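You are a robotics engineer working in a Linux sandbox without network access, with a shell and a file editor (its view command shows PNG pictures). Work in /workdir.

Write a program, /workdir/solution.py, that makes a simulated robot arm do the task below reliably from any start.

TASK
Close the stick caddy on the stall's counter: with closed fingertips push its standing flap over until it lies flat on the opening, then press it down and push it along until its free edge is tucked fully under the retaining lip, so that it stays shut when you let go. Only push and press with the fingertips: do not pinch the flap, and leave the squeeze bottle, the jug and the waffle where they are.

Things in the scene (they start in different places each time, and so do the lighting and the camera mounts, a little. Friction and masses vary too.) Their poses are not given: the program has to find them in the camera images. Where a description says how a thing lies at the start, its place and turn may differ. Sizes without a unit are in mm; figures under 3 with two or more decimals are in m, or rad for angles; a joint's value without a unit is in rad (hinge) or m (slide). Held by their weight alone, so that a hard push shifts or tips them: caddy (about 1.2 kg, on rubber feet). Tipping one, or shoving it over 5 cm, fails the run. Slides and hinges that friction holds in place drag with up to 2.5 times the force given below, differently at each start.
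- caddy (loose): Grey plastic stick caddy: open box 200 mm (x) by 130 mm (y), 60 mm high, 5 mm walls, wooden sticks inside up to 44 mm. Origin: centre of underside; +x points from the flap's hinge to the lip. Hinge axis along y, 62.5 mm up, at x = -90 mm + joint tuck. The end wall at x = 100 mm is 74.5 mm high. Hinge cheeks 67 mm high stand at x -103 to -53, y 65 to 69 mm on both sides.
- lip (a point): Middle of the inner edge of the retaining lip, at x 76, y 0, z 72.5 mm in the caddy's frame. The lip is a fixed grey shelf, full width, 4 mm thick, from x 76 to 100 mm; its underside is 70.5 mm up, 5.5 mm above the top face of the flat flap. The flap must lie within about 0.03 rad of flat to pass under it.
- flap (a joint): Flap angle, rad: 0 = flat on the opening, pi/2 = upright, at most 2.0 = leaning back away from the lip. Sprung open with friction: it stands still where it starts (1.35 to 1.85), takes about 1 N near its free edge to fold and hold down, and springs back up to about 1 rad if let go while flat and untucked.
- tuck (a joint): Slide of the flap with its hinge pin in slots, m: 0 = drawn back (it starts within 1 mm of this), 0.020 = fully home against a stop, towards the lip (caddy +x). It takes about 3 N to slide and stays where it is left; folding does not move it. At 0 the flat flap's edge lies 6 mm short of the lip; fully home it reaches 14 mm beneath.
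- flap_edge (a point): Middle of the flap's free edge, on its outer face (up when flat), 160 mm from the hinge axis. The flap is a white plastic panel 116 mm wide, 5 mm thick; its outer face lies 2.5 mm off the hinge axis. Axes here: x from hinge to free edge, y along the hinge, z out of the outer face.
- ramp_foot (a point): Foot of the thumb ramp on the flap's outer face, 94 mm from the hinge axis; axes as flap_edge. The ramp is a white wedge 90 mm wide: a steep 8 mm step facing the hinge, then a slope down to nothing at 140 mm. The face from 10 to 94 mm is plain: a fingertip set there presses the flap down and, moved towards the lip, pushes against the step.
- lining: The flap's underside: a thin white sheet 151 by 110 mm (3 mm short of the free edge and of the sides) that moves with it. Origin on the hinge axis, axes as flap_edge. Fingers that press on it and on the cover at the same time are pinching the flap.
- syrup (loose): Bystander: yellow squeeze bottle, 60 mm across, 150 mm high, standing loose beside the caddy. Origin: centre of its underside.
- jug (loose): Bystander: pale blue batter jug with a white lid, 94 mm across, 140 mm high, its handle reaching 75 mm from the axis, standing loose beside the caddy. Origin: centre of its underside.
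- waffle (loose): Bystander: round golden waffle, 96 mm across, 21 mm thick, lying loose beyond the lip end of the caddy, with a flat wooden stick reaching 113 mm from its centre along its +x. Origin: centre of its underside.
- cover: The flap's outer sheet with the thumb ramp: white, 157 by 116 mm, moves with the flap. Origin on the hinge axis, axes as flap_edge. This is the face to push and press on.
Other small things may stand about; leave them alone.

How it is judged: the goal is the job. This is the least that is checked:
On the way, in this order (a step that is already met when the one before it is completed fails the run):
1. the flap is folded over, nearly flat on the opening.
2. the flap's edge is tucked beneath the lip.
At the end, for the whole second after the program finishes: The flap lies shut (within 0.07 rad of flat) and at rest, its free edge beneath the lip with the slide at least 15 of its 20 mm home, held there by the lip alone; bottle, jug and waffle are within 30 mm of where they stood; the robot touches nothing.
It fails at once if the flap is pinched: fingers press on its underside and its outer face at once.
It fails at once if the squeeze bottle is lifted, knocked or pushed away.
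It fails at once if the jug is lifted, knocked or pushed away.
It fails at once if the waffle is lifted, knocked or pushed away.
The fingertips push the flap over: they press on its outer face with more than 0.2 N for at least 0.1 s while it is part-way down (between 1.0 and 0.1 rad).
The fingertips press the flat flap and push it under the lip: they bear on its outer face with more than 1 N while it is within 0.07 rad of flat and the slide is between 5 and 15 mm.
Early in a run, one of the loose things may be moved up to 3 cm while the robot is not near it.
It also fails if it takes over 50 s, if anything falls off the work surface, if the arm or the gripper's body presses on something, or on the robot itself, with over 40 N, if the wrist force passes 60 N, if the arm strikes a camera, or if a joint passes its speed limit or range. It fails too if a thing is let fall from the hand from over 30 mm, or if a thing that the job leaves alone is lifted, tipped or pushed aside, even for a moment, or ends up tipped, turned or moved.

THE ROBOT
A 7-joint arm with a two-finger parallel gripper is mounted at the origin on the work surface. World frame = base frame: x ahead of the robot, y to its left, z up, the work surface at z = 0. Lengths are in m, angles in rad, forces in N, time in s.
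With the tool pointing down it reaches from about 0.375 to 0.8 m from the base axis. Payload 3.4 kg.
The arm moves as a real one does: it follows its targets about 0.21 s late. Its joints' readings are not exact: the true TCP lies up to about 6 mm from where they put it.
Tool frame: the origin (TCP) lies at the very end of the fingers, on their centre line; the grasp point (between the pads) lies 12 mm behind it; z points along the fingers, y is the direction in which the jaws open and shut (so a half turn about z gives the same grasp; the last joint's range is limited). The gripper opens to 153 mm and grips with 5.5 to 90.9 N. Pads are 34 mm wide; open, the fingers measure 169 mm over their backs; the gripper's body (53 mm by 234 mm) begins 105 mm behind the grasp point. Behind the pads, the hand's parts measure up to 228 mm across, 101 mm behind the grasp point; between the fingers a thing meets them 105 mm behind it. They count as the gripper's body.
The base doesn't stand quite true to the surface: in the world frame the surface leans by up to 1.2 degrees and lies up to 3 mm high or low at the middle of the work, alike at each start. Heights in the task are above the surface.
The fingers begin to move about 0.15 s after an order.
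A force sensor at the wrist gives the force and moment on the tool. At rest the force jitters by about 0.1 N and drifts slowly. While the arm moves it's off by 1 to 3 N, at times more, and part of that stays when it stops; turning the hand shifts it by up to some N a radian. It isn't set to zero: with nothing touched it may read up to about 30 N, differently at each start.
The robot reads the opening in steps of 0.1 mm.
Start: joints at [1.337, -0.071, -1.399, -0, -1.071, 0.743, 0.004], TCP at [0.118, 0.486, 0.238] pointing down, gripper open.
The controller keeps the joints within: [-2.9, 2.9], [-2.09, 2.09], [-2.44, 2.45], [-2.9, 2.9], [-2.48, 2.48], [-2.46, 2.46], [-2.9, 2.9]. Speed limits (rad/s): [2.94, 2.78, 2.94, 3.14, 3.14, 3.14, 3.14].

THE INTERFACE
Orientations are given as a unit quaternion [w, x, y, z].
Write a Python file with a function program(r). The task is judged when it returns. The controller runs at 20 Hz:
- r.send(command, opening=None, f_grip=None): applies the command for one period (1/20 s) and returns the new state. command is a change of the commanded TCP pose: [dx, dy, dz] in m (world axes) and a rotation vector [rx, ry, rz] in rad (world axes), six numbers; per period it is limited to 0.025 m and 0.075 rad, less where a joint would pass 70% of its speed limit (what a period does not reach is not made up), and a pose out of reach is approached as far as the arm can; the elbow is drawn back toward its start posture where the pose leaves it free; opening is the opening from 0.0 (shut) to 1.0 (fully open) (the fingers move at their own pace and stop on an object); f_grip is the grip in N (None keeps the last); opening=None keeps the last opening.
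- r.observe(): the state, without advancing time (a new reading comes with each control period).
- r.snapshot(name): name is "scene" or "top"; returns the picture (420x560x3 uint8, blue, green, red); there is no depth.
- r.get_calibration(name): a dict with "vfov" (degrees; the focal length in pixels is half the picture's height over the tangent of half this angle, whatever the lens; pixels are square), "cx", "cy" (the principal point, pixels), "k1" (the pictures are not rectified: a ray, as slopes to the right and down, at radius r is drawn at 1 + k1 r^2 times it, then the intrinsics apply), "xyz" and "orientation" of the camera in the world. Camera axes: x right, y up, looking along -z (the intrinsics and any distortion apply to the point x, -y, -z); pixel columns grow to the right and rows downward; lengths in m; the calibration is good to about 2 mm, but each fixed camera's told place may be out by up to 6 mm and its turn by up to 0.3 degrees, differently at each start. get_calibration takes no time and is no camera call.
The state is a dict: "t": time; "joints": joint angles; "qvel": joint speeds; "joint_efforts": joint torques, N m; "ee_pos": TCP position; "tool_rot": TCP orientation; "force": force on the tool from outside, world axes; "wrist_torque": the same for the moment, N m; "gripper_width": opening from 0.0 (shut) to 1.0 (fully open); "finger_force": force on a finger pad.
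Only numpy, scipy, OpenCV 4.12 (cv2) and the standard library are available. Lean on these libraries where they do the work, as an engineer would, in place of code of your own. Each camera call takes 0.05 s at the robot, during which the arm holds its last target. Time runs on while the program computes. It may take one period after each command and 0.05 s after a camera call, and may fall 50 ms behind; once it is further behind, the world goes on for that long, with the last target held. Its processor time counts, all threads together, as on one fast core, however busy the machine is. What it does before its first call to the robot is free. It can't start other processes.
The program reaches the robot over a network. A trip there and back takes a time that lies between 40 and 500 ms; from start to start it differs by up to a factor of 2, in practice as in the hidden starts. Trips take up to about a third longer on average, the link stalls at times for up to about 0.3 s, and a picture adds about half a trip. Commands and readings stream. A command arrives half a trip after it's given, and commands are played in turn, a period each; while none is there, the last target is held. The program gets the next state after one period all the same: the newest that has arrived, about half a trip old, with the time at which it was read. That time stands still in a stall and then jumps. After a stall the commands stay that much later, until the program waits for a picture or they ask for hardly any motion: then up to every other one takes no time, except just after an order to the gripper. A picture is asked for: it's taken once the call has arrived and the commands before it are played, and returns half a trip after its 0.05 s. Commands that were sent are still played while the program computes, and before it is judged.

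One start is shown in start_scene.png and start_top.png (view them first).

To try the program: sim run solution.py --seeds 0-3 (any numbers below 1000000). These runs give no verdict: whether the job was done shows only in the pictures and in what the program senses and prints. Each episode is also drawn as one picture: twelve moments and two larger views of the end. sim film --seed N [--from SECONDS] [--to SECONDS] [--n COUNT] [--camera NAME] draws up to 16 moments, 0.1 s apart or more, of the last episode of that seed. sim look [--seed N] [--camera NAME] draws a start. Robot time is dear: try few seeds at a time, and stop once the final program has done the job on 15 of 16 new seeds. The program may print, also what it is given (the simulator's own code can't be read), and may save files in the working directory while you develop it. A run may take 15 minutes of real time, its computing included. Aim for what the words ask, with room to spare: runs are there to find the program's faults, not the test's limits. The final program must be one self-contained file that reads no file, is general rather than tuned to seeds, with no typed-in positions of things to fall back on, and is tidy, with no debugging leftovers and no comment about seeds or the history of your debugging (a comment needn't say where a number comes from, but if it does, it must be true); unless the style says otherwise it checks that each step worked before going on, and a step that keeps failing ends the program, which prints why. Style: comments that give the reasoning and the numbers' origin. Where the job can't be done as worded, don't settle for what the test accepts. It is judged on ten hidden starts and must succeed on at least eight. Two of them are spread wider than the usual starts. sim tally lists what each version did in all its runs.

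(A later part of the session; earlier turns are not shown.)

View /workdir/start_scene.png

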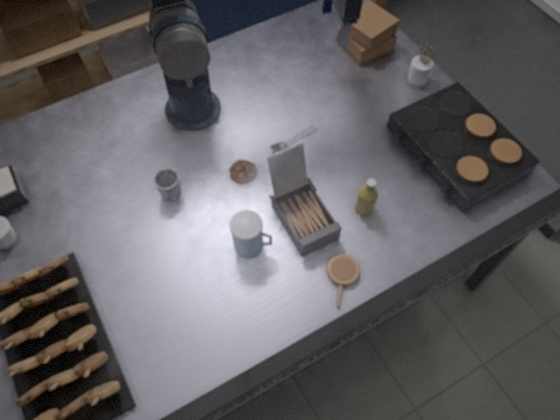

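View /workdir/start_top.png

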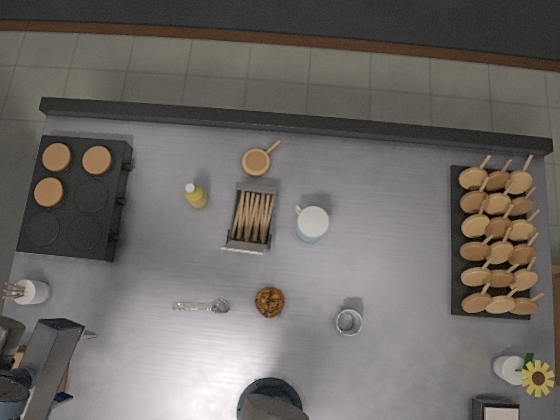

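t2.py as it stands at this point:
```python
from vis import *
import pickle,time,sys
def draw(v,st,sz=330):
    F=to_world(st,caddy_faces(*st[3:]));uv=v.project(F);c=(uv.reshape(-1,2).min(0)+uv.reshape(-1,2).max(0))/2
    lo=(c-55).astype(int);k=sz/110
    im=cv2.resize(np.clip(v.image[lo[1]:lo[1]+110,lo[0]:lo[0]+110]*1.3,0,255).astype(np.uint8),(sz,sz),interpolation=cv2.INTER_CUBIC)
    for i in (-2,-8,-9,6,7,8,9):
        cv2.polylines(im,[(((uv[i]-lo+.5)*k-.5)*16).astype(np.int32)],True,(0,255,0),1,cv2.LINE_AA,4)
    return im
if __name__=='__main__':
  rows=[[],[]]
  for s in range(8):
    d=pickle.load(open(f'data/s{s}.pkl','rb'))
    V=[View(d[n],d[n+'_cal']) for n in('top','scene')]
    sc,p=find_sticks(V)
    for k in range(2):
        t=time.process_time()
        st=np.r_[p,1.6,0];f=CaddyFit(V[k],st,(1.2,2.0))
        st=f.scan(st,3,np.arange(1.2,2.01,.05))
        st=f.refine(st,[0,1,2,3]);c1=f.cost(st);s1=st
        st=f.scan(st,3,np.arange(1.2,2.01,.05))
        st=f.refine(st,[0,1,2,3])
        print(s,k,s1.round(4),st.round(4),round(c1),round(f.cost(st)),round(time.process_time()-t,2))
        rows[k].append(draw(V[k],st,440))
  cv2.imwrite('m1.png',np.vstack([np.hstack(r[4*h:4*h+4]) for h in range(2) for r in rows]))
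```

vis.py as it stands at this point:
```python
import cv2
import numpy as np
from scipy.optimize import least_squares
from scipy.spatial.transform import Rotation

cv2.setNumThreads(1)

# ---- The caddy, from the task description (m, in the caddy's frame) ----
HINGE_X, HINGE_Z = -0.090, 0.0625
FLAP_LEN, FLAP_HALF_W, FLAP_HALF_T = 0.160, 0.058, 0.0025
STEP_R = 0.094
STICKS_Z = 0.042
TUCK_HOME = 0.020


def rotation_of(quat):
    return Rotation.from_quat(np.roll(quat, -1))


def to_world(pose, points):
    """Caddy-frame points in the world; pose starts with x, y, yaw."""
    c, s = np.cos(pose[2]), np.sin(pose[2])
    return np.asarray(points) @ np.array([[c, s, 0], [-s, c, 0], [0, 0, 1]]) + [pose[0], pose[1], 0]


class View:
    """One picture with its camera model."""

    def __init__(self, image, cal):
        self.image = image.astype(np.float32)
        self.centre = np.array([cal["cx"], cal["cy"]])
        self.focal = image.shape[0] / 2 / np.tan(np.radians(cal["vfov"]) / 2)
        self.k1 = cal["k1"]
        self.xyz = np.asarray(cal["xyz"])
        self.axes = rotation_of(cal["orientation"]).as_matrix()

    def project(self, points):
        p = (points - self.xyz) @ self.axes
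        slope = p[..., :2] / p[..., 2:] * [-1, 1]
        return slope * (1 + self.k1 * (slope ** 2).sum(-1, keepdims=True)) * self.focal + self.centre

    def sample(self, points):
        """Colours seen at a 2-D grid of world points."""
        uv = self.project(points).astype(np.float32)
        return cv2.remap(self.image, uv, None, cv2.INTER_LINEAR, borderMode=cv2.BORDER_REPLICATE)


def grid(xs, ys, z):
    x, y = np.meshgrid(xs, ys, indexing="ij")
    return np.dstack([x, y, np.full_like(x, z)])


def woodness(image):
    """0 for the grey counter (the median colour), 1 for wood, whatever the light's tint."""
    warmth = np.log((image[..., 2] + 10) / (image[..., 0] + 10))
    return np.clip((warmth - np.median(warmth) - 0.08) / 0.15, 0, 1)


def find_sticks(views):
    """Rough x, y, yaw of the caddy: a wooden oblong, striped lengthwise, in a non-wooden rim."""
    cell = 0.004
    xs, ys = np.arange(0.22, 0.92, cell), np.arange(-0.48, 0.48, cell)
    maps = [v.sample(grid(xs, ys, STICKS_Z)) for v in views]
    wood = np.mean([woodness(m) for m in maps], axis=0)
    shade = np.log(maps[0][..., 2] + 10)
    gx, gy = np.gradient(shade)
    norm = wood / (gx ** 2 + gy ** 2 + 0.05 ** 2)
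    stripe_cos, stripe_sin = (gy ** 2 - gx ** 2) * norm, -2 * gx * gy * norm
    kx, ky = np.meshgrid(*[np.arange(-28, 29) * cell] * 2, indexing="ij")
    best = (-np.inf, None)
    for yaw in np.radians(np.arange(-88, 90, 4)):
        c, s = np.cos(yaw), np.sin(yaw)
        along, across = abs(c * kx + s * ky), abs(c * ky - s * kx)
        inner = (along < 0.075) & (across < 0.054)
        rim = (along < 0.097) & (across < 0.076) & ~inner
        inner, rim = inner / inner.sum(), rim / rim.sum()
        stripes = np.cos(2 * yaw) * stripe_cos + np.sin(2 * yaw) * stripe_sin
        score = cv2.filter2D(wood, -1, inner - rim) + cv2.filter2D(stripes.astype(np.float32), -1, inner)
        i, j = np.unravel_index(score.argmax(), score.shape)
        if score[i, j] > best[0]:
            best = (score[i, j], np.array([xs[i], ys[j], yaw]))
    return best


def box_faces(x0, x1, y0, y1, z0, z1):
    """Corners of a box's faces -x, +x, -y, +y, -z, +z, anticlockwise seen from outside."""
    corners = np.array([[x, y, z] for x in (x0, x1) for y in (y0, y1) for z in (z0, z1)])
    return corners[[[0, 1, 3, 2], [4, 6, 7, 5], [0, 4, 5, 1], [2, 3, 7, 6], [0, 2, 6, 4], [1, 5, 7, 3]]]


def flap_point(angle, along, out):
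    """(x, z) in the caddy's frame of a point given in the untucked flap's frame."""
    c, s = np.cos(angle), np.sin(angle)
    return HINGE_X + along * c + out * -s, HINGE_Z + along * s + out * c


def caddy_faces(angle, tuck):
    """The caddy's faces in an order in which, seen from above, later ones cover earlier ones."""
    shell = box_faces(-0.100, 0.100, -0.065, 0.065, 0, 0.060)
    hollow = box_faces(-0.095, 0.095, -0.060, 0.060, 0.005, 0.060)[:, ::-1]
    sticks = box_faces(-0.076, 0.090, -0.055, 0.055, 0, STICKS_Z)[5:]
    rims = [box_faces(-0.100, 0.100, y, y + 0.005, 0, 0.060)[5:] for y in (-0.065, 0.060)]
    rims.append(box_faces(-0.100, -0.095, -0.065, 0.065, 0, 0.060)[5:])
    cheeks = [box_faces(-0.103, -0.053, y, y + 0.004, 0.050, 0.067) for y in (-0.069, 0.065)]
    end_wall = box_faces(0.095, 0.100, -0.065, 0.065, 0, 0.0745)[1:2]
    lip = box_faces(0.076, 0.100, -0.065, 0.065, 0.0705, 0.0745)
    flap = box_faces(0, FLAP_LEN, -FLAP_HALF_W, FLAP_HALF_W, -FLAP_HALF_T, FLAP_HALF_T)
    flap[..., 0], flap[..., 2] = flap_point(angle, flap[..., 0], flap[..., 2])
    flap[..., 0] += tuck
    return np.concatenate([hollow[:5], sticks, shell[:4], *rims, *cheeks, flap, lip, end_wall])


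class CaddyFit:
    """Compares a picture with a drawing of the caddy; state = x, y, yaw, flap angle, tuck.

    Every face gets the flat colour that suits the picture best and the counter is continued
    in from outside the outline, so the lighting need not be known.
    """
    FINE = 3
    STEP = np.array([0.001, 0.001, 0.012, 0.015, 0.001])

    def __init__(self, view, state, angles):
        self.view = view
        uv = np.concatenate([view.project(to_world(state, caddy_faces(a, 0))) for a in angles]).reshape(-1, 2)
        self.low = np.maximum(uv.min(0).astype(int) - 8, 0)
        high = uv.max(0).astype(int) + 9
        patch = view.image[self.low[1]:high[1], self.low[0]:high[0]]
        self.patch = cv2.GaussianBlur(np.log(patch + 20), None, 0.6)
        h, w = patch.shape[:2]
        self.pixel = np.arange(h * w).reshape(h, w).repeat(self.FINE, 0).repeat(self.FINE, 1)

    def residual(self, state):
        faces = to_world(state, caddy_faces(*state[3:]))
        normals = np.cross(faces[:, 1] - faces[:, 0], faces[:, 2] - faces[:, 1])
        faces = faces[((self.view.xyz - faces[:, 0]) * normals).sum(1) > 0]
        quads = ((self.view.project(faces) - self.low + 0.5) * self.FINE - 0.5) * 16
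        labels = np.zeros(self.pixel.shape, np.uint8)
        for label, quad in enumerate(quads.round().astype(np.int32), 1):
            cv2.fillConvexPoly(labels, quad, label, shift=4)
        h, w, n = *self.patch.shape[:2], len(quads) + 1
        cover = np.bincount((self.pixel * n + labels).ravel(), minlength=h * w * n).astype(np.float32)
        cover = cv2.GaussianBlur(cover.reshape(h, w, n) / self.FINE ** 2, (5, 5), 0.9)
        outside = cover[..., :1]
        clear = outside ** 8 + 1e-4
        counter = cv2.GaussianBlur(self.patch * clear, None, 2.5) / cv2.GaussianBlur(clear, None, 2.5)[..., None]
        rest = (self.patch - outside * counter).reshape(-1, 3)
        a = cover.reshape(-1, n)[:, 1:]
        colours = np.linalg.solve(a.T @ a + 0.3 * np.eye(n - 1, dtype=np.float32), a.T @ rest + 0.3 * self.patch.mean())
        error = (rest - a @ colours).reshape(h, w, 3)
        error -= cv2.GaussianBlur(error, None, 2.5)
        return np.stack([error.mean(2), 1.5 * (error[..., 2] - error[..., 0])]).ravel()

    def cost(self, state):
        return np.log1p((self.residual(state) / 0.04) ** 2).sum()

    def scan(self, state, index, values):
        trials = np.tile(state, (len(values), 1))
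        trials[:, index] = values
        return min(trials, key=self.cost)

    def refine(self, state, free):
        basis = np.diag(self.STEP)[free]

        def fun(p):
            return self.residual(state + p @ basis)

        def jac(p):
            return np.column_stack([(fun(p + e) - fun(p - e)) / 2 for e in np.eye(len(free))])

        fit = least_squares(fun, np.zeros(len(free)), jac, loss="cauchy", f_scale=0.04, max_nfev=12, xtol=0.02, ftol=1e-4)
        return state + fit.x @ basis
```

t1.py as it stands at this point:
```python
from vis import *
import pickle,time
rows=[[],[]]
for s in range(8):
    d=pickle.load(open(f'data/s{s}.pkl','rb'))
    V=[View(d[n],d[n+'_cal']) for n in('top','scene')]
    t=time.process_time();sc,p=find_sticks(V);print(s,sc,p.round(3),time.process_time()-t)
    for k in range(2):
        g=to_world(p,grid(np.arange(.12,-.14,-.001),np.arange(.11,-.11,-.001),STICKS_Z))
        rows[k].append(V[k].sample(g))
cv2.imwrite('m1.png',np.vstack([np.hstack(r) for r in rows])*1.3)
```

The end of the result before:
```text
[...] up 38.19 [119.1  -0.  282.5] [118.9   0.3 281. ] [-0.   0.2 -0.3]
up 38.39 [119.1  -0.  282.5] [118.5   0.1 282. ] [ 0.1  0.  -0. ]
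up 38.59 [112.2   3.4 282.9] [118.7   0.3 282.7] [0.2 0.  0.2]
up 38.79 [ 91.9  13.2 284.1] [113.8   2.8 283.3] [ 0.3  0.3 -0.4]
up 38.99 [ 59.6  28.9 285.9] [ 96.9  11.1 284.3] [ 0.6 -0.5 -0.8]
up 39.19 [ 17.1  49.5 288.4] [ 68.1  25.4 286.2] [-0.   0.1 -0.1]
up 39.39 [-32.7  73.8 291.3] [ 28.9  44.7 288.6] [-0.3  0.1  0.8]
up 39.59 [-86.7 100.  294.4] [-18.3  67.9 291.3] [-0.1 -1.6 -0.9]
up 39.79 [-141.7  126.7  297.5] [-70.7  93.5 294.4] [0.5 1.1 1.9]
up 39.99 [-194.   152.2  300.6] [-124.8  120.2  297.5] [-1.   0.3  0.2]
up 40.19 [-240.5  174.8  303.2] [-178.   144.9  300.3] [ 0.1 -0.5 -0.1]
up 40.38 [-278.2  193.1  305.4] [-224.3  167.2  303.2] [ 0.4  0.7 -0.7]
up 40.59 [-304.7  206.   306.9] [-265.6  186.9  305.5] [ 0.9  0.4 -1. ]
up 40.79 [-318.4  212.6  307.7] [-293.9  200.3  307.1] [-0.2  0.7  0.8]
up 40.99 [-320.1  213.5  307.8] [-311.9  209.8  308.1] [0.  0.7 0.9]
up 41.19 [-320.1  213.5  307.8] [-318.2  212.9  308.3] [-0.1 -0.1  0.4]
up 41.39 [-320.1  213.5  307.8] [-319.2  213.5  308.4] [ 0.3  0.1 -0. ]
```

```bash
cd /workdir; cat > a3.py <<'E'
from t2 import *
log,pics,st,f0=pickle.load(open('ex2.pkl','rb'))
rows=[]
for n in('top','scene'):
    row=[]
    for p in pics:
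        v=View(*p[n]);u=v.project(to_world(st,[-.02,0,.1])).astype(int)
        row.append(cv2.resize(p[n][0][u[1]-65:u[1]+65,u[0]-65:u[0]+65],None,fx=3,fy=3,interpolation=cv2.INTER_CUBIC))
    rows.append(np.hstack(row))
cv2.imwrite('m1.png',np.vstack(rows))
for n in('top','scene'):
    v=View(*pics[0][n]);f=CaddyFit(v,st,(0,1.7));a=f.refine(st,[0,1,2,3]);print(a)
    v=View(*pics[-1][n]);a[3:]=0,.018;f=CaddyFit(v,a,(0,1.));a=f.refine(a,[0,1,2,4]);print(a,[int(f.cost(np.r_[a[:4],t])) for t in np.arange(0,.026,.002)])
E
python3 a3.py
```

View /workdir/m1.png

```text
[ 0.54220106  0.04133121 -0.50290618  1.65052136  0.        ]
[ 0.54277508  0.04206015 -0.49800669  0.          0.01800579] [5755, 5762, 5761, 5733, 5747, 5541, 5591, 5541, 5596, 5614, 5613, 5495, 5457]
[ 0.53768611  0.04421234 -0.49845447  1.64646131  0.        ]
[ 0.5455373   0.03929521 -0.49756325  0.          0.0157965 ] [2683, 2589, 2581, 2468, 2429, 2232, 1961, 1672, 1427, 1627, 1780, 2104, 2350]
```

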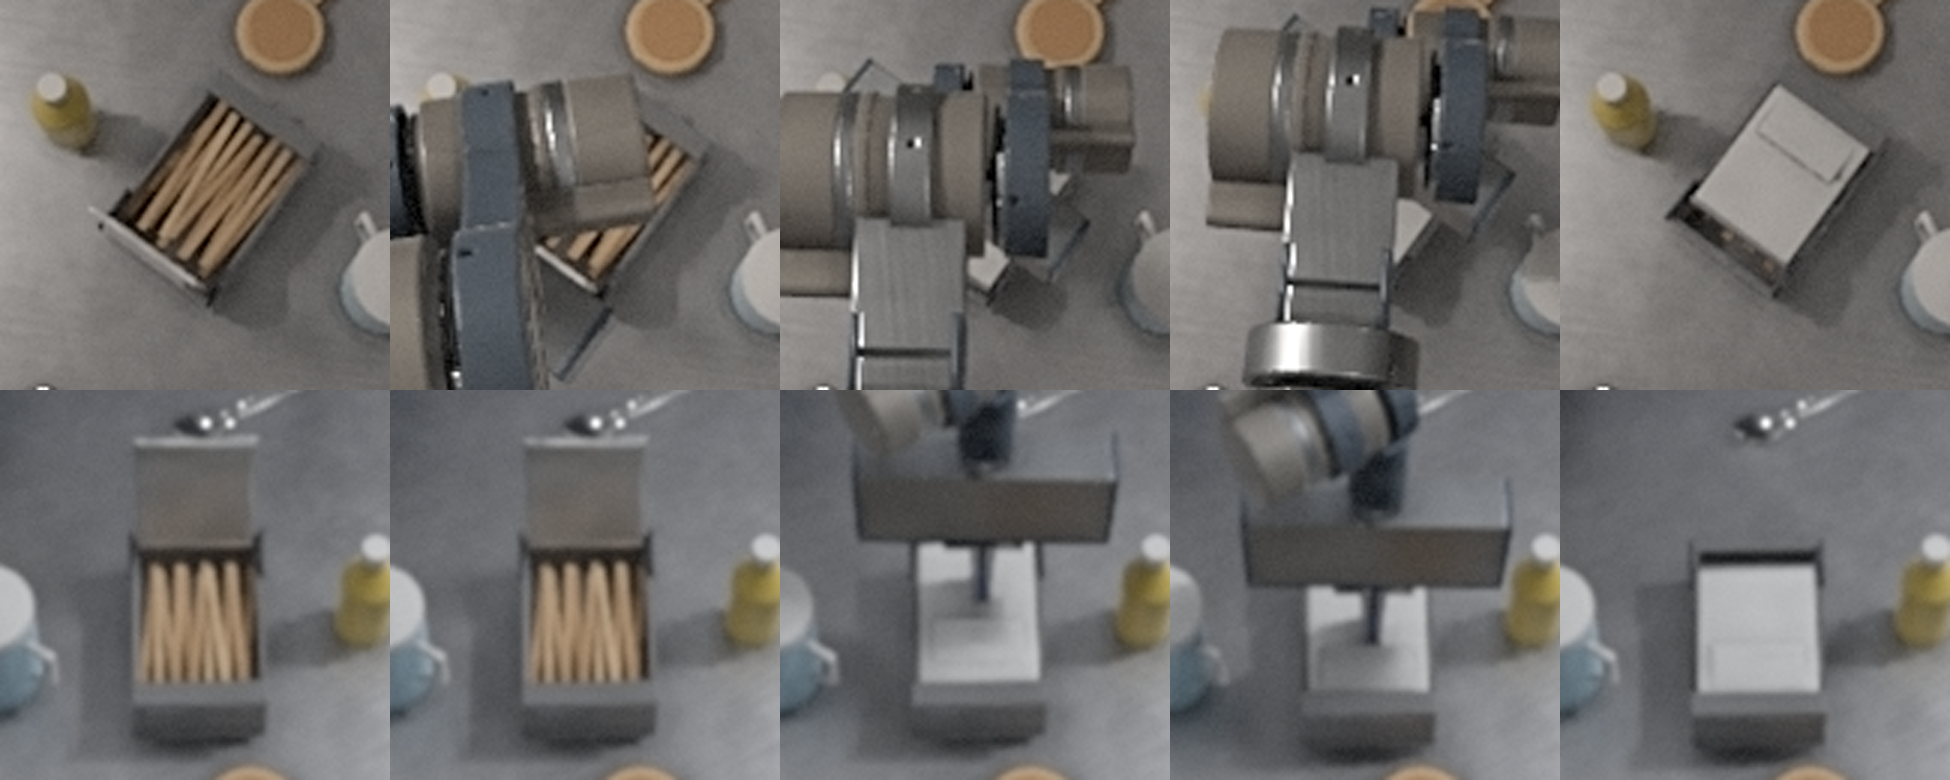

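```bash
cd /workdir; cat > solution.py <<'E'
"""Close the stick caddy: fold its flap with closed fingertips, press it flat, slide it under the lip.

The cameras give the caddy's pose and the flap's angle to about a centimetre. That is enough to
fold the flap; its flat height and the end of its slide are found by touch. A last look checks
the result.

The hand points straight down throughout, with the jaws' axis along the hinge. The fingertips go
no lower than the flat flap (65 mm) and the hand widens only 113 mm above them, so it clears the
tallest bystander (150 mm) wherever that stands.
"""
import cv2
import numpy as np
from scipy.optimize import least_squares
from scipy.spatial.transform import Rotation

cv2.setNumThreads(1)

# The caddy, from the task description (m and rad, in the caddy's frame).
HINGE_X, HINGE_Z = -0.090, 0.0625
FLAP_LEN, FLAP_HALF_W, FLAP_HALF_T = 0.160, 0.058, 0.0025
STICKS_Z = 0.042       # just under the top of the pile
TUCK_HOME = 0.020
SHUT_ANGLE = 0.03      # let go, a tucked flap rises against the lip: 5.5 mm in 160 mm

PERIOD = 0.05
UP = np.array([0.0, 0.0, 1.0])
PAD_HALF_W = 0.017     # the fingertips' leading edge lies this far ahead of the TCP
TRAVEL_Z = 0.28        # the standing flap reaches 0.223
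AIM_ERROR = 0.014      # allowance for camera, joint readings and counter height together
FOLD_RADIUS = 0.133    # where folding starts: 27 mm inside the free edge
PRESS_RADIUS = 0.070   # where it ends: the 34 mm pad lies on the plain face (10 to 94 mm), +-24 mm

# The slide drags with up to 7.5 N, and in a trial the caddy skidded at 7 N, 0.37 of its weight
# plus the press. Pressing with 20 N raises that limit to about 12 N; it also lets the pads'
# friction (about 0.9 in that trial) carry the flap along.
PRESS_FORCE = 20.0
TOUCH_FORCE = 8.0      # well above the flap's spring, which gives 2 to 3 N at PRESS_RADIUS
JAM_FORCE = 14.0       # nearly twice the slide's greatest drag

RETRY_BEFORE = 28.0    # an attempt takes about 20 s of the 50 s allowed


class Failure(Exception):
    """A step did not work."""


# ---------------------------------------------------------------- geometry
# A caddy "state" is the array [x, y, yaw, flap angle, tuck].

def rotation_of(quat):
    return Rotation.from_quat(np.roll(quat, -1))


def to_world(state, points):
    c, s = np.cos(state[2]), np.sin(state[2])
    return np.asarray(points) @ np.array([[c, s, 0], [-s, c, 0], [0, 0, 1]]) + [state[0], state[1], 0]


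def heading(state):
    """World direction from the hinge to the lip."""
    return np.array([np.cos(state[2]), np.sin(state[2]), 0.0])


def shifted(state, along=0.0, across=0.0, turn=0.0):
    x, y, _ = to_world(state, [along, across, 0])
    return np.array([x, y, state[2] + turn, *state[3:]])


def flap_point(angle, tuck, radius, out=FLAP_HALF_T):
    """Caddy-frame (x, z) of a point of the flap, by default on its outer face."""
    c, s = np.cos(angle), np.sin(angle)
    return HINGE_X + tuck + radius * c - out * s, HINGE_Z + radius * s + out * c


def grid(xs, ys, z):
    x, y = np.meshgrid(xs, ys, indexing="ij")
    return np.dstack([x, y, np.full_like(x, z)])


def box_faces(x0, x1, y0, y1, z0, z1):
    """Corners of a box's faces -x, +x, -y, +y, -z, +z, anticlockwise seen from outside."""
    corners = np.array([[x, y, z] for x in (x0, x1) for y in (y0, y1) for z in (z0, z1)])
    return corners[[[0, 1, 3, 2], [4, 6, 7, 5], [0, 4, 5, 1], [2, 3, 7, 6], [0, 2, 6, 4], [1, 5, 7, 3]]]


# Faces are listed so that, seen from above, later ones cover earlier ones. The sizes are the
# task's, except the extent of the sticks and the cheeks' lower edge, judged from the pictures.
BOX = np.concatenate([
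    box_faces(-0.095, 0.095, -0.060, 0.060, 0.005, 0.060)[:5, ::-1],   # inside
    box_faces(-0.076, 0.090, -0.055, 0.055, 0, STICKS_Z)[5:],          # sticks
    box_faces(-0.100, 0.100, -0.065, 0.065, 0, 0.060)[:4],             # outside
    box_faces(-0.100, 0.100, -0.065, -0.060, 0, 0.060)[5:],            # tops of the walls
    box_faces(-0.100, 0.100, 0.060, 0.065, 0, 0.060)[5:],
    box_faces(-0.100, -0.095, -0.065, 0.065, 0, 0.060)[5:],
    box_faces(-0.103, -0.053, -0.069, -0.065, 0.050, 0.067),           # hinge cheeks
    box_faces(-0.103, -0.053, 0.065, 0.069, 0.050, 0.067)])
FLAP = box_faces(0, FLAP_LEN, -FLAP_HALF_W, FLAP_HALF_W, -FLAP_HALF_T, FLAP_HALF_T)
LIP = np.concatenate([
    box_faces(0.076, 0.100, -0.065, 0.065, 0.0705, 0.0745),
    box_faces(0.095, 0.100, -0.065, 0.065, 0, 0.0745)[1:2]])           # end wall


def caddy_faces(state):
    x, z = flap_point(state[3], state[4], FLAP[..., 0], FLAP[..., 2])
    return to_world(state, np.concatenate([BOX, np.dstack([x, FLAP[..., 1], z]), LIP]))


# ---------------------------------------------------------------- seeing

class View:
    """One picture with its camera model."""

    def __init__(self, image, cal):
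        self.image = image.astype(np.float32)
        self.centre = np.array([cal["cx"], cal["cy"]])
        self.focal = image.shape[0] / 2 / np.tan(np.radians(cal["vfov"]) / 2)
        self.k1 = cal["k1"]
        self.xyz = np.asarray(cal["xyz"])
        self.axes = rotation_of(cal["orientation"]).as_matrix()

    def project(self, points):
        p = (points - self.xyz) @ self.axes
        slope = p[..., :2] / p[..., 2:] * [-1, 1]
        return slope * (1 + self.k1 * (slope ** 2).sum(-1, keepdims=True)) * self.focal + self.centre

    def sample(self, points):
        """Colours seen at a grid of world points."""
        uv = self.project(points).astype(np.float32)
        return cv2.remap(self.image, uv, None, cv2.INTER_LINEAR, borderMode=cv2.BORDER_REPLICATE)

    def woodness(self, points):
        """0 for grey or white, 1 for wood. The picture is mostly grey, so its median gives the light's tint."""
        def warmth(bgr):
            return np.log((bgr[..., 2] + 10) / (bgr[..., 0] + 10))
        tint = np.median(warmth(self.image[140:320:3, 140:420:3]))
        return np.clip((warmth(self.sample(points)) - tint - 0.08) / 0.15, 0, 1)


def take_view(r, name):
    return View(r.snapshot(name), r.get_calibration(name))


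def find_sticks(views):
    """Rough state of the open caddy: a wooden oblong, striped lengthwise, inside a grey rim.

    The grey box itself hardly shows against the counter. The oblong looks the same from either
    end; the lip is taken to be the end further from the robot.
    """
    cell = 0.004
    xs, ys = np.arange(0.25, 0.90, cell), np.arange(-0.48, 0.48, cell)   # the arm's reach
    plane = grid(xs, ys, STICKS_Z)
    wood = np.mean([view.woodness(plane) for view in views], axis=0)
    gx, gy = np.gradient(np.log(views[0].sample(plane)[..., 2] + 10))
    weight = wood / (gx ** 2 + gy ** 2 + 0.05 ** 2)   # gradients under 5 % a cell count as noise
    stripe_cos, stripe_sin = (gy ** 2 - gx ** 2) * weight, -2 * gx * gy * weight
    kx, ky = np.meshgrid(*[np.arange(-30, 31) * cell] * 2, indexing="ij")
    best_score, best = -np.inf, None
    for yaw in np.radians(np.arange(-88, 90, 4)):
        c, s = np.cos(yaw), np.sin(yaw)
        along, across = abs(c * kx + s * ky), abs(c * ky - s * kx)
        inner = (along < 0.075) & (across < 0.054)
        rim = (along < 0.097) & (across < 0.076) & ~inner
        inner, rim = inner / inner.sum(), rim / rim.sum()
        stripes = (np.cos(2 * yaw) * stripe_cos + np.sin(2 * yaw) * stripe_sin).astype(np.float32)
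        score = cv2.filter2D(wood, -1, inner - rim) + cv2.filter2D(stripes, -1, inner)
        i, j = np.unravel_index(score.argmax(), score.shape)
        if score[i, j] > best_score:
            best_score, best = score[i, j], np.array([xs[i], ys[j], yaw, np.pi / 2, 0.0])
    if best_score < 0.6:   # the sticks score about 1.2
        raise Failure(f"no open caddy in the pictures (best match {best_score:.2f})")
    return best


class CaddyFit:
    """Compares one picture with a drawing of the caddy.

    Each face gets the flat colour that suits the picture best, the counter is continued inwards
    from outside the outline, and smooth shading is filtered out: the lighting need not be known.
    """
    FINE = 3        # drawing pixels per picture pixel; the walls are under two pixels thick
    NOISE = 0.05    # larger brightness errors (stripes, shadows, other things) count for less
    STEP = np.array([0.001, 0.001, 0.012, 0.015, 0.001])   # each moves an edge by about half a pixel

    def __init__(self, view, state, angles):
        self.view = view
        faces = [caddy_faces([*state[:3], angle, 0]) for angle in angles]
        uv = view.project(np.reshape(faces, (-1, 3)))
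        self.low, high = np.maximum(uv.min(0).astype(int) - 9, 0), uv.max(0).astype(int) + 10
        patch = view.image[self.low[1]:high[1], self.low[0]:high[0]]
        self.patch = cv2.GaussianBlur(patch / patch.mean(), None, 0.7)
        h, w = patch.shape[:2]
        self.pixel = np.arange(h * w).reshape(h, w).repeat(self.FINE, 0).repeat(self.FINE, 1)

    def coverage(self, state):
        """Share of each pixel taken by the counter (layer 0) and by each visible face."""
        faces = caddy_faces(state)
        normals = np.cross(faces[:, 1] - faces[:, 0], faces[:, 2] - faces[:, 1])
        faces = faces[((self.view.xyz - faces[:, 0]) * normals).sum(1) > 0]
        quads = (self.view.project(faces) - self.low + 0.5) * self.FINE - 0.5
        labels = np.zeros(self.pixel.shape, np.uint8)
        for label, quad in enumerate((quads * 16).round().astype(np.int32), 1):
            cv2.fillConvexPoly(labels, quad, label, shift=4)
        h, w, n = *self.patch.shape[:2], len(quads) + 1
        counts = np.bincount((self.pixel * n + labels).ravel(), minlength=h * w * n).astype(np.float32)
        return cv2.GaussianBlur(counts.reshape(h, w, n) / self.FINE ** 2, (5, 5), 1.0)

    def residual(self, state):
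        cover = self.coverage(state)
        outside, faces = cover[..., :1], cover.reshape(-1, cover.shape[2])[:, 1:]
        clear = outside ** 8 + 1e-4
        counter = cv2.GaussianBlur(self.patch * clear, None, 2.5) / cv2.GaussianBlur(clear, None, 2.5)[..., None]
        rest = (self.patch - outside * counter).reshape(-1, 3)
        ridge = 0.3   # holds barely visible faces near the mean brightness, 1
        colours = np.linalg.solve(faces.T @ faces + ridge * np.eye(faces.shape[1], dtype=np.float32),
                                  faces.T @ rest + ridge)
        error = (rest - faces @ colours).reshape(self.patch.shape)
        error -= cv2.GaussianBlur(error, None, 3.0)
        return np.stack([error.mean(2), 1.5 * (error[..., 2] - error[..., 0])]).ravel()

    def cost(self, state):
        return np.log1p((self.residual(state) / self.NOISE) ** 2).sum()

    def refine(self, state, free):
        basis = np.diag(self.STEP)[free]

        def fun(p):
            return self.residual(state + p @ basis)

        def jac(p):
            return np.column_stack([(fun(p + e) - fun(p - e)) / 2 for e in np.eye(len(free))])

        result = least_squares(fun, np.zeros(len(free)), jac, loss="cauchy", f_scale=self.NOISE,
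                               max_nfev=6, xtol=0.02, ftol=1e-4)
        return state + result.x @ basis


def fit_caddy(views, guess, angles, tucks):
    """The caddy's state, searched near a guess over the given flap angles and tucks.

    Each camera gets its own caddy pose, which takes up its calibration error; the poses are
    then averaged. Angle and tuck are shared, as either camera may see the flap edge-on.
    """
    fits = [CaddyFit(view, guess, angles[::8]) for view in views]
    states = [guess.copy() for _ in views]

    def share(index, values):
        def total(value):
            for state in states:
                state[index] = value
            return sum(fit.cost(state) for fit, state in zip(fits, states))
        total(min(values, key=total))

    for reach in (0.012, 0.004):
        share(3, angles)
        offsets = np.arange(-reach, reach + 0.001, 0.002)
        for i, fit in enumerate(fits):
            state = min((shifted(states[i], along=d) for d in offsets), key=fit.cost)
            state = min((shifted(state, across=d) for d in offsets), key=fit.cost)
            states[i] = fit.refine(state, [0, 1, 2])
        share(4, tucks)
    gap = abs(states[0] - states[1])
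    if np.hypot(*gap[:2]) > 0.03 or gap[2] > 0.15:   # each may be 6 mm plus 0.3 deg x 1.5 m out
        raise Failure("the two cameras disagree about where the caddy is")
    return np.mean(states, axis=0)


def find_open_caddy(views):
    """State at the start: flap standing (1.35 to 1.85 rad, searched more widely), not tucked."""
    return fit_caddy(views, find_sticks(views), np.arange(1.2, 2.01, 0.025), [0.0])


def inspect_caddy(views, guess):
    """State after an attempt: the flap either hides the sticks or has sprung up again."""
    front = to_world(guess, grid(np.arange(0.01, 0.06, 0.004), np.arange(-0.04, 0.04, 0.004), STICKS_Z))
    is_open = max(view.woodness(front).mean() for view in views) > 0.4
    angles = np.arange(0.5, 2.01, 0.04) if is_open else np.array([SHUT_ANGLE])
    guess = np.array([*guess[:3], angles[0], TUCK_HOME / 2 if is_open else TUCK_HOME])
    return fit_caddy(views, guess, angles, np.arange(0, TUCK_HOME + 0.0035, 0.001))


def follow_caddy(before, after, state):
    """The state after any shove between two pictures from one camera; None if the caddy is lost."""
    cell, margin = 0.002, 22   # searches +-44 mm, for a move of up to 30 mm

    def texture(view, pose, pad):
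        xs, ys = np.arange(-35 - pad, 51 + pad) * cell, np.arange(-32 - pad, 33 + pad) * cell
        red = np.log(view.sample(to_world(pose, grid(xs, ys, STICKS_Z)))[..., 2] + 10)
        return red - cv2.GaussianBlur(red, None, 8)   # drops the arm's soft shadow

    template = texture(before, state, margin)[margin:-margin, margin:-margin]
    matches = []
    for turn in np.arange(-0.3, 0.31, 0.02):
        turned = shifted(state, turn=turn)
        scores = cv2.matchTemplate(texture(after, turned, margin), template, cv2.TM_CCOEFF_NORMED)
        _, score, _, (j, i) = cv2.minMaxLoc(scores)
        matches.append((score, shifted(turned, (i - margin) * cell, (j - margin) * cell)))
    score, moved = max(matches, key=lambda match: match[0])
    return moved if score > 0.6 else None


# ---------------------------------------------------------------- moving

class Arm:
    """Keeps the commanded pose: fingers shut and pointing down, turned by `yaw`."""

    def __init__(self, r):
        self.r = r
        self.state = r.observe()
        self.target = np.array(self.state["ee_pos"])
        tool_x = rotation_of(self.state["tool_rot"]).apply([1, 0, 0])
        self.yaw = np.arctan2(-tool_x[1], -tool_x[0])
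        self.bias = np.array(self.state["force"])

    @property
    def position(self):
        return np.asarray(self.state["ee_pos"])

    @property
    def force(self):
        return self.state["force"] - self.bias

    def step(self, move=(0, 0, 0), turn=0.0):
        self.target = self.target + move
        self.yaw += turn
        self.state = self.r.send([*move, 0, 0, turn], opening=0.0, f_grip=40)

    def settle(self):
        """Wait until the arm has caught up, and check that it has."""
        for _ in range(50):
            self.step()
            if np.linalg.norm(self.position - self.target) < 0.002:
                return
        raise Failure(f"the arm did not reach {self.target.round(3)}")

    def zero_force(self):
        readings = []
        for _ in range(6):
            self.step()
            readings.append(self.state["force"])
        self.bias = np.mean(readings[2:], axis=0)

    def follow(self, path, duration, turn=0.0, max_force=np.inf):
        """Run along path(u), u from 0 to 1, starting and ending at rest."""
        us = (1 - np.cos(np.linspace(0, np.pi, int(duration / PERIOD) + 1))) / 2
        for u, du in zip(us[1:], np.diff(us)):
            self.step(path(u) - self.target, turn * du)
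            if np.linalg.norm(self.force) > max_force:
                raise Failure(f"unexpected contact at {self.position.round(3)}")

    def line(self, goal, speed, max_force=np.inf):
        start = self.target
        duration = 0.3 + np.linalg.norm(goal - start) / speed
        self.follow(lambda u: start + u * (goal - start), duration, max_force=max_force)

    def rise(self):
        self.line(np.array([*self.target[:2], TRAVEL_Z]), 0.22)

    def swing(self, goal, yaw):
        """Travel in an arc about the base, so as to keep away from it.

        The mean speeds (0.25 m/s, 0.7 rad/s) peak 1.57 times higher, inside the controller's
        limits (0.5 m/s, 1.5 rad/s), so that no part of a command is lost.
        """
        a, b = (np.array([np.hypot(p[0], p[1]), np.arctan2(p[1], p[0]), p[2]]) for p in (self.target, goal))

        def path(u):
            radius, bearing, z = a + u * (b - a)
            return np.array([radius * np.cos(bearing), radius * np.sin(bearing), z])

        duration = 0.3 + max(np.linalg.norm(goal - self.target) / 0.25, abs(yaw - self.yaw) / 0.7)
        self.follow(path, duration, yaw - self.yaw)
        self.settle()

    def stand_aside(self, caddy):
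        """Go far enough round the base to give both cameras a clear view of the caddy."""
        bearing = np.arctan2(caddy[1], caddy[0]) + 0.75
        self.swing(np.array([0.45 * np.cos(bearing), 0.45 * np.sin(bearing), TRAVEL_Z]), self.yaw + 0.4)


# ---------------------------------------------------------------- the job

def tip_at(caddy, x, z):
    """TCP position that puts the fingertips' leading edge at (x, z) in the caddy's frame."""
    return to_world(caddy, [x - PAD_HALF_W, 0, z])


def behind_flap(caddy, z):
    """A place clear of the flap's back, whether its edge or its 8 mm ramp stands out further."""
    angle, tuck = caddy[3:]
    x = min(flap_point(angle, tuck, FLAP_LEN)[0], flap_point(angle, tuck, 0.110, 0.011)[0])
    return tip_at(caddy, x - 2 * AIM_ERROR, z)


def locate(r, arm):
    """Find the caddy and bring the hand above the back of its flap.

    The caddy may be shoved while the hand is away, so it is checked again on arrival, with the
    scene camera: the arm then hides it from the top one.
    """
    for _ in range(3):
        views = [take_view(r, "top"), take_view(r, "scene")]
        try:
            caddy = find_open_caddy(views)
        except Failure as failure:
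            problem = failure
            continue
        arm.swing(behind_flap(caddy, TRAVEL_Z), caddy[2])
        moved = follow_caddy(views[1], take_view(r, "scene"), caddy)
        if moved is not None:
            return moved
        problem = Failure("the caddy is not where it was seen")
        arm.stand_aside(caddy)
    raise problem


def fold(arm, caddy):
    """Push the flap over until it is 0.2 rad (AIM_ERROR at the fingertips) short of flat.

    The fingertips spiral in from near the free edge, where the flap is lightest, to the plain
    face. Rubbing towards the hinge keeps the slide back, so that the edge misses the lip.
    """
    tuck = caddy[4]
    first, last = min(caddy[3], 1.35), AIM_ERROR / PRESS_RADIUS
    x, z = flap_point(first, tuck, FOLD_RADIUS)
    arm.line(behind_flap(caddy, z), 0.15, JAM_FORCE)
    arm.settle()
    arm.zero_force()
    arm.line(tip_at(caddy, x, z), 0.10, JAM_FORCE)

    def spiral(u):
        angle, radius = first + u * (last - first), FOLD_RADIUS + u * (PRESS_RADIUS - FOLD_RADIUS)
        return tip_at(caddy, *flap_point(angle, tuck, radius))

    arm.follow(spiral, 2.5, max_force=PRESS_FORCE)


def hold_press(arm):
    """Vertical step towards PRESS_FORCE.

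    The arm yields about 1 mm to 5.5 N (measured), so this gain gives a time constant near 1 s,
    slow enough for the lag of arm and link.
    """
    return UP * np.clip((arm.force[2] - PRESS_FORCE) * 1e-5, -2e-4, 2e-4)


def press(arm):
    """Lower the fingertips at 8 mm/s until the flap is on its stop, then build up the press.

    The target never leads the measured height by over 4 mm, which bounds the force however late
    the readings are.
    """
    floor = HINGE_Z + FLAP_HALF_T - AIM_ERROR
    for _ in range(160):
        if arm.force[2] > TOUCH_FORCE or arm.position[2] < floor:
            break
        lead = arm.position[2] - arm.target[2]
        arm.step(-UP * np.clip(0.004 - lead, 0, 0.008 * PERIOD))
    if arm.force[2] <= TOUCH_FORCE:
        raise Failure("the fingertips did not meet the flat flap")
    for count in range(60):
        arm.step(hold_press(arm))
        if count >= 8 and abs(arm.force[2] - PRESS_FORCE) < 4:
            return
    raise Failure("the press on the flap did not settle")


def slide(arm, direction, distance):
    """Drag the pressed flap to the stop expected `distance` away; returns the way travelled.

    The stop shows as a force 2 N above the slide's drag so far. The last 5 mm are taken slowly,
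    and the push ends 5 mm past the expected stop in any case, so as not to shove the caddy.
    """
    start, drags = arm.position, []
    for _ in range(200):
        travel, force = (arm.position - start) @ direction, -arm.force @ direction
        near_end = travel > distance - 0.005
        if travel > 0.002 and not near_end:
            drags.append(force)
        at_stop = near_end and force > (np.median(drags) + 2 if drags else TOUCH_FORCE + 2)
        if at_stop or force > JAM_FORCE or travel > distance + 0.005:
            break
        arm.step(direction * (0.004 if near_end else 0.008) * PERIOD + hold_press(arm))
    return travel


def let_go(arm, direction):
    """Take the push off while lifting; 1 mm of it is kept so as not to draw the flap back."""
    lead = max((arm.target - arm.position) @ direction - 0.001, 0)
    arm.line(arm.target - direction * lead + UP * 0.012, 0.05)


def close_flap(arm, caddy):
    """One attempt, from travel height and back to it."""
    forward, tuck = heading(caddy), caddy[4]
    is_open = caddy[3] > SHUT_ANGLE + 0.1
    try:
        if is_open:
            arm.swing(behind_flap(caddy, TRAVEL_Z), caddy[2])
            fold(arm, caddy)
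        else:
            x, z = flap_point(0, tuck, PRESS_RADIUS)
            arm.swing(tip_at(caddy, x, TRAVEL_Z), caddy[2])
            arm.line(tip_at(caddy, x, z + AIM_ERROR), 0.15, JAM_FORCE)
            arm.settle()
            arm.zero_force()
        press(arm)
        if is_open and tuck > 0.004:
            # From 6 mm of tuck on, the folded edge lands on top of the lip: draw it back first.
            slide(arm, -forward, tuck)
            press(arm)
            tuck = 0.0
        travel = slide(arm, forward, TUCK_HOME - tuck)
        print(f"pushed the flap {travel * 1000:.1f} mm, ending at {-arm.force @ forward:.1f} N")
    except Failure as failure:
        print("attempt broken off:", failure)
    let_go(arm, forward)
    arm.rise()


def describe(caddy):
    return "caddy at ({:.3f}, {:.3f}) m, yaw {:.2f}, flap {:.2f} rad, tuck {:.3f} m".format(*caddy)


def program(r):
    arm = Arm(r)
    try:
        arm.rise()
        caddy = locate(r, arm)
        print(describe(caddy))
        if arm.state["gripper_width"] > 0.02:
            raise Failure("the fingers did not close")
        while True:
            close_flap(arm, caddy)
            arm.stand_aside(caddy)
            caddy = inspect_caddy([take_view(r, "top"), take_view(r, "scene")], caddy)
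            print(describe(caddy))
            # The task needs 15 mm; 2 mm more covers the error of the pictures.
            if caddy[3] < SHUT_ANGLE + 0.1 and caddy[4] > 0.0165:
                print("done: the flap is shut and tucked under the lip")
                return
            if arm.state["t"] > RETRY_BEFORE:
                raise Failure("the flap is not tucked home, and there is no time for another attempt")
    except Failure as failure:
        print("gave up:", failure)
E
cat > t4.py <<'E'
import solution as S,pickle,time,numpy as np
from solution import *
np.set_printoptions(suppress=True,precision=4,linewidth=200)
import builtins
om=np.mean
def spy(a,axis=None):
    if isinstance(a,list) and np.shape(a)==(2,5): print('   ',a[0],a[1]-a[0])
    return om(a,axis=axis)
np.mean=spy
for s in range(8):
    d=pickle.load(open(f'data/s{s}.pkl','rb'))
    V=[View(d[n],d[n+'_cal']) for n in('top','scene')]
    t=time.process_time();st=find_open_caddy(V);print(s,st,time.process_time()-t)
log,pics,st,f0=pickle.load(open('ex2.pkl','rb'))
V=lambda k:[View(*pics[k][n]) for n in('top','scene')]
st=find_open_caddy(V(0));print(st);print(follow_caddy(V(0)[1],V(1)[1],st))
t=time.process_time();print(inspect_caddy(V(-1),st),time.process_time()-t)
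t=time.process_time();print(inspect_caddy(V(0),st),time.process_time()-t)
E
OMP_NUM_THREADS=1 python3 t4.py
```

```text
    [ 0.5915 -0.0881 -0.6204  1.75    0.    ] [-0.0021  0.0004  0.05    0.      0.    ]
0 [ 0.5904 -0.0879 -0.5954  1.75    0.    ] 0.6643483059999999
    [0.4979 0.1171 0.5318 1.525  0.    ] [ 0.0108 -0.0052  0.0362  0.      0.    ]
1 [0.5033 0.1145 0.5499 1.525  0.    ] 0.7210091019999999
    [ 0.5366  0.0422 -0.4987  1.575   0.    ] [-0.0011  0.0009  0.0114  0.      0.    ]
2 [ 0.5361  0.0426 -0.493   1.575   0.    ] 0.6036906779999998
    [ 0.5003 -0.174   0.0868  1.45    0.    ] [-0.0008  0.0034  0.0004  0.      0.    ]
3 [ 0.4999 -0.1723  0.087   1.45    0.    ] 0.653955989
    [ 0.5779  0.0038 -0.5522  1.6     0.    ] [ 0.0003 -0.0018  0.049   0.      0.    ]
4 [ 0.578   0.0029 -0.5277  1.6     0.    ] 0.6011974090000001
    [ 0.5205  0.169  -0.2679  1.375   0.    ] [-0.0008 -0.0059  0.0189  0.      0.    ]
5 [ 0.5201  0.166  -0.2584  1.375   0.    ] 0.6265863089999999
    [ 0.5792 -0.0865 -0.1793  1.825   0.    ] [-0.0012 -0.0012  0.0409  0.      0.    ]
6 [ 0.5786 -0.0871 -0.1589  1.825   0.    ] 0.6273324780000005
    [ 0.4808  0.1271 -0.3373  1.525   0.    ] [-0.0028  0.0048  0.0056  0.      0.    ]
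7 [ 0.4794  0.1295 -0.3345  1.525   0.    ] 0.684486658
    [ 0.5366  0.0422 -0.4987  1.575   0.    ] [-0.0011  0.0009  0.0114  0.      0.    ]
[ 0.5361  0.0426 -0.493   1.575   0.    ]
[ 0.5361  0.0426 -0.493   1.575   0.    ]
    [ 0.5527  0.0364 -0.4979  0.03    0.019 ] [-0.0081  0.0038  0.0025  0.      0.    ]
[ 0.5487  0.0383 -0.4966  0.03    0.019 ] 0.31341190900000004
    [ 0.5401  0.0407 -0.5016  1.66    0.002 ] [-0.0055  0.0025  0.0058  0.      0.    ]
[ 0.5373  0.0419 -0.4987  1.66    0.002 ] 0.5205556799999993
```

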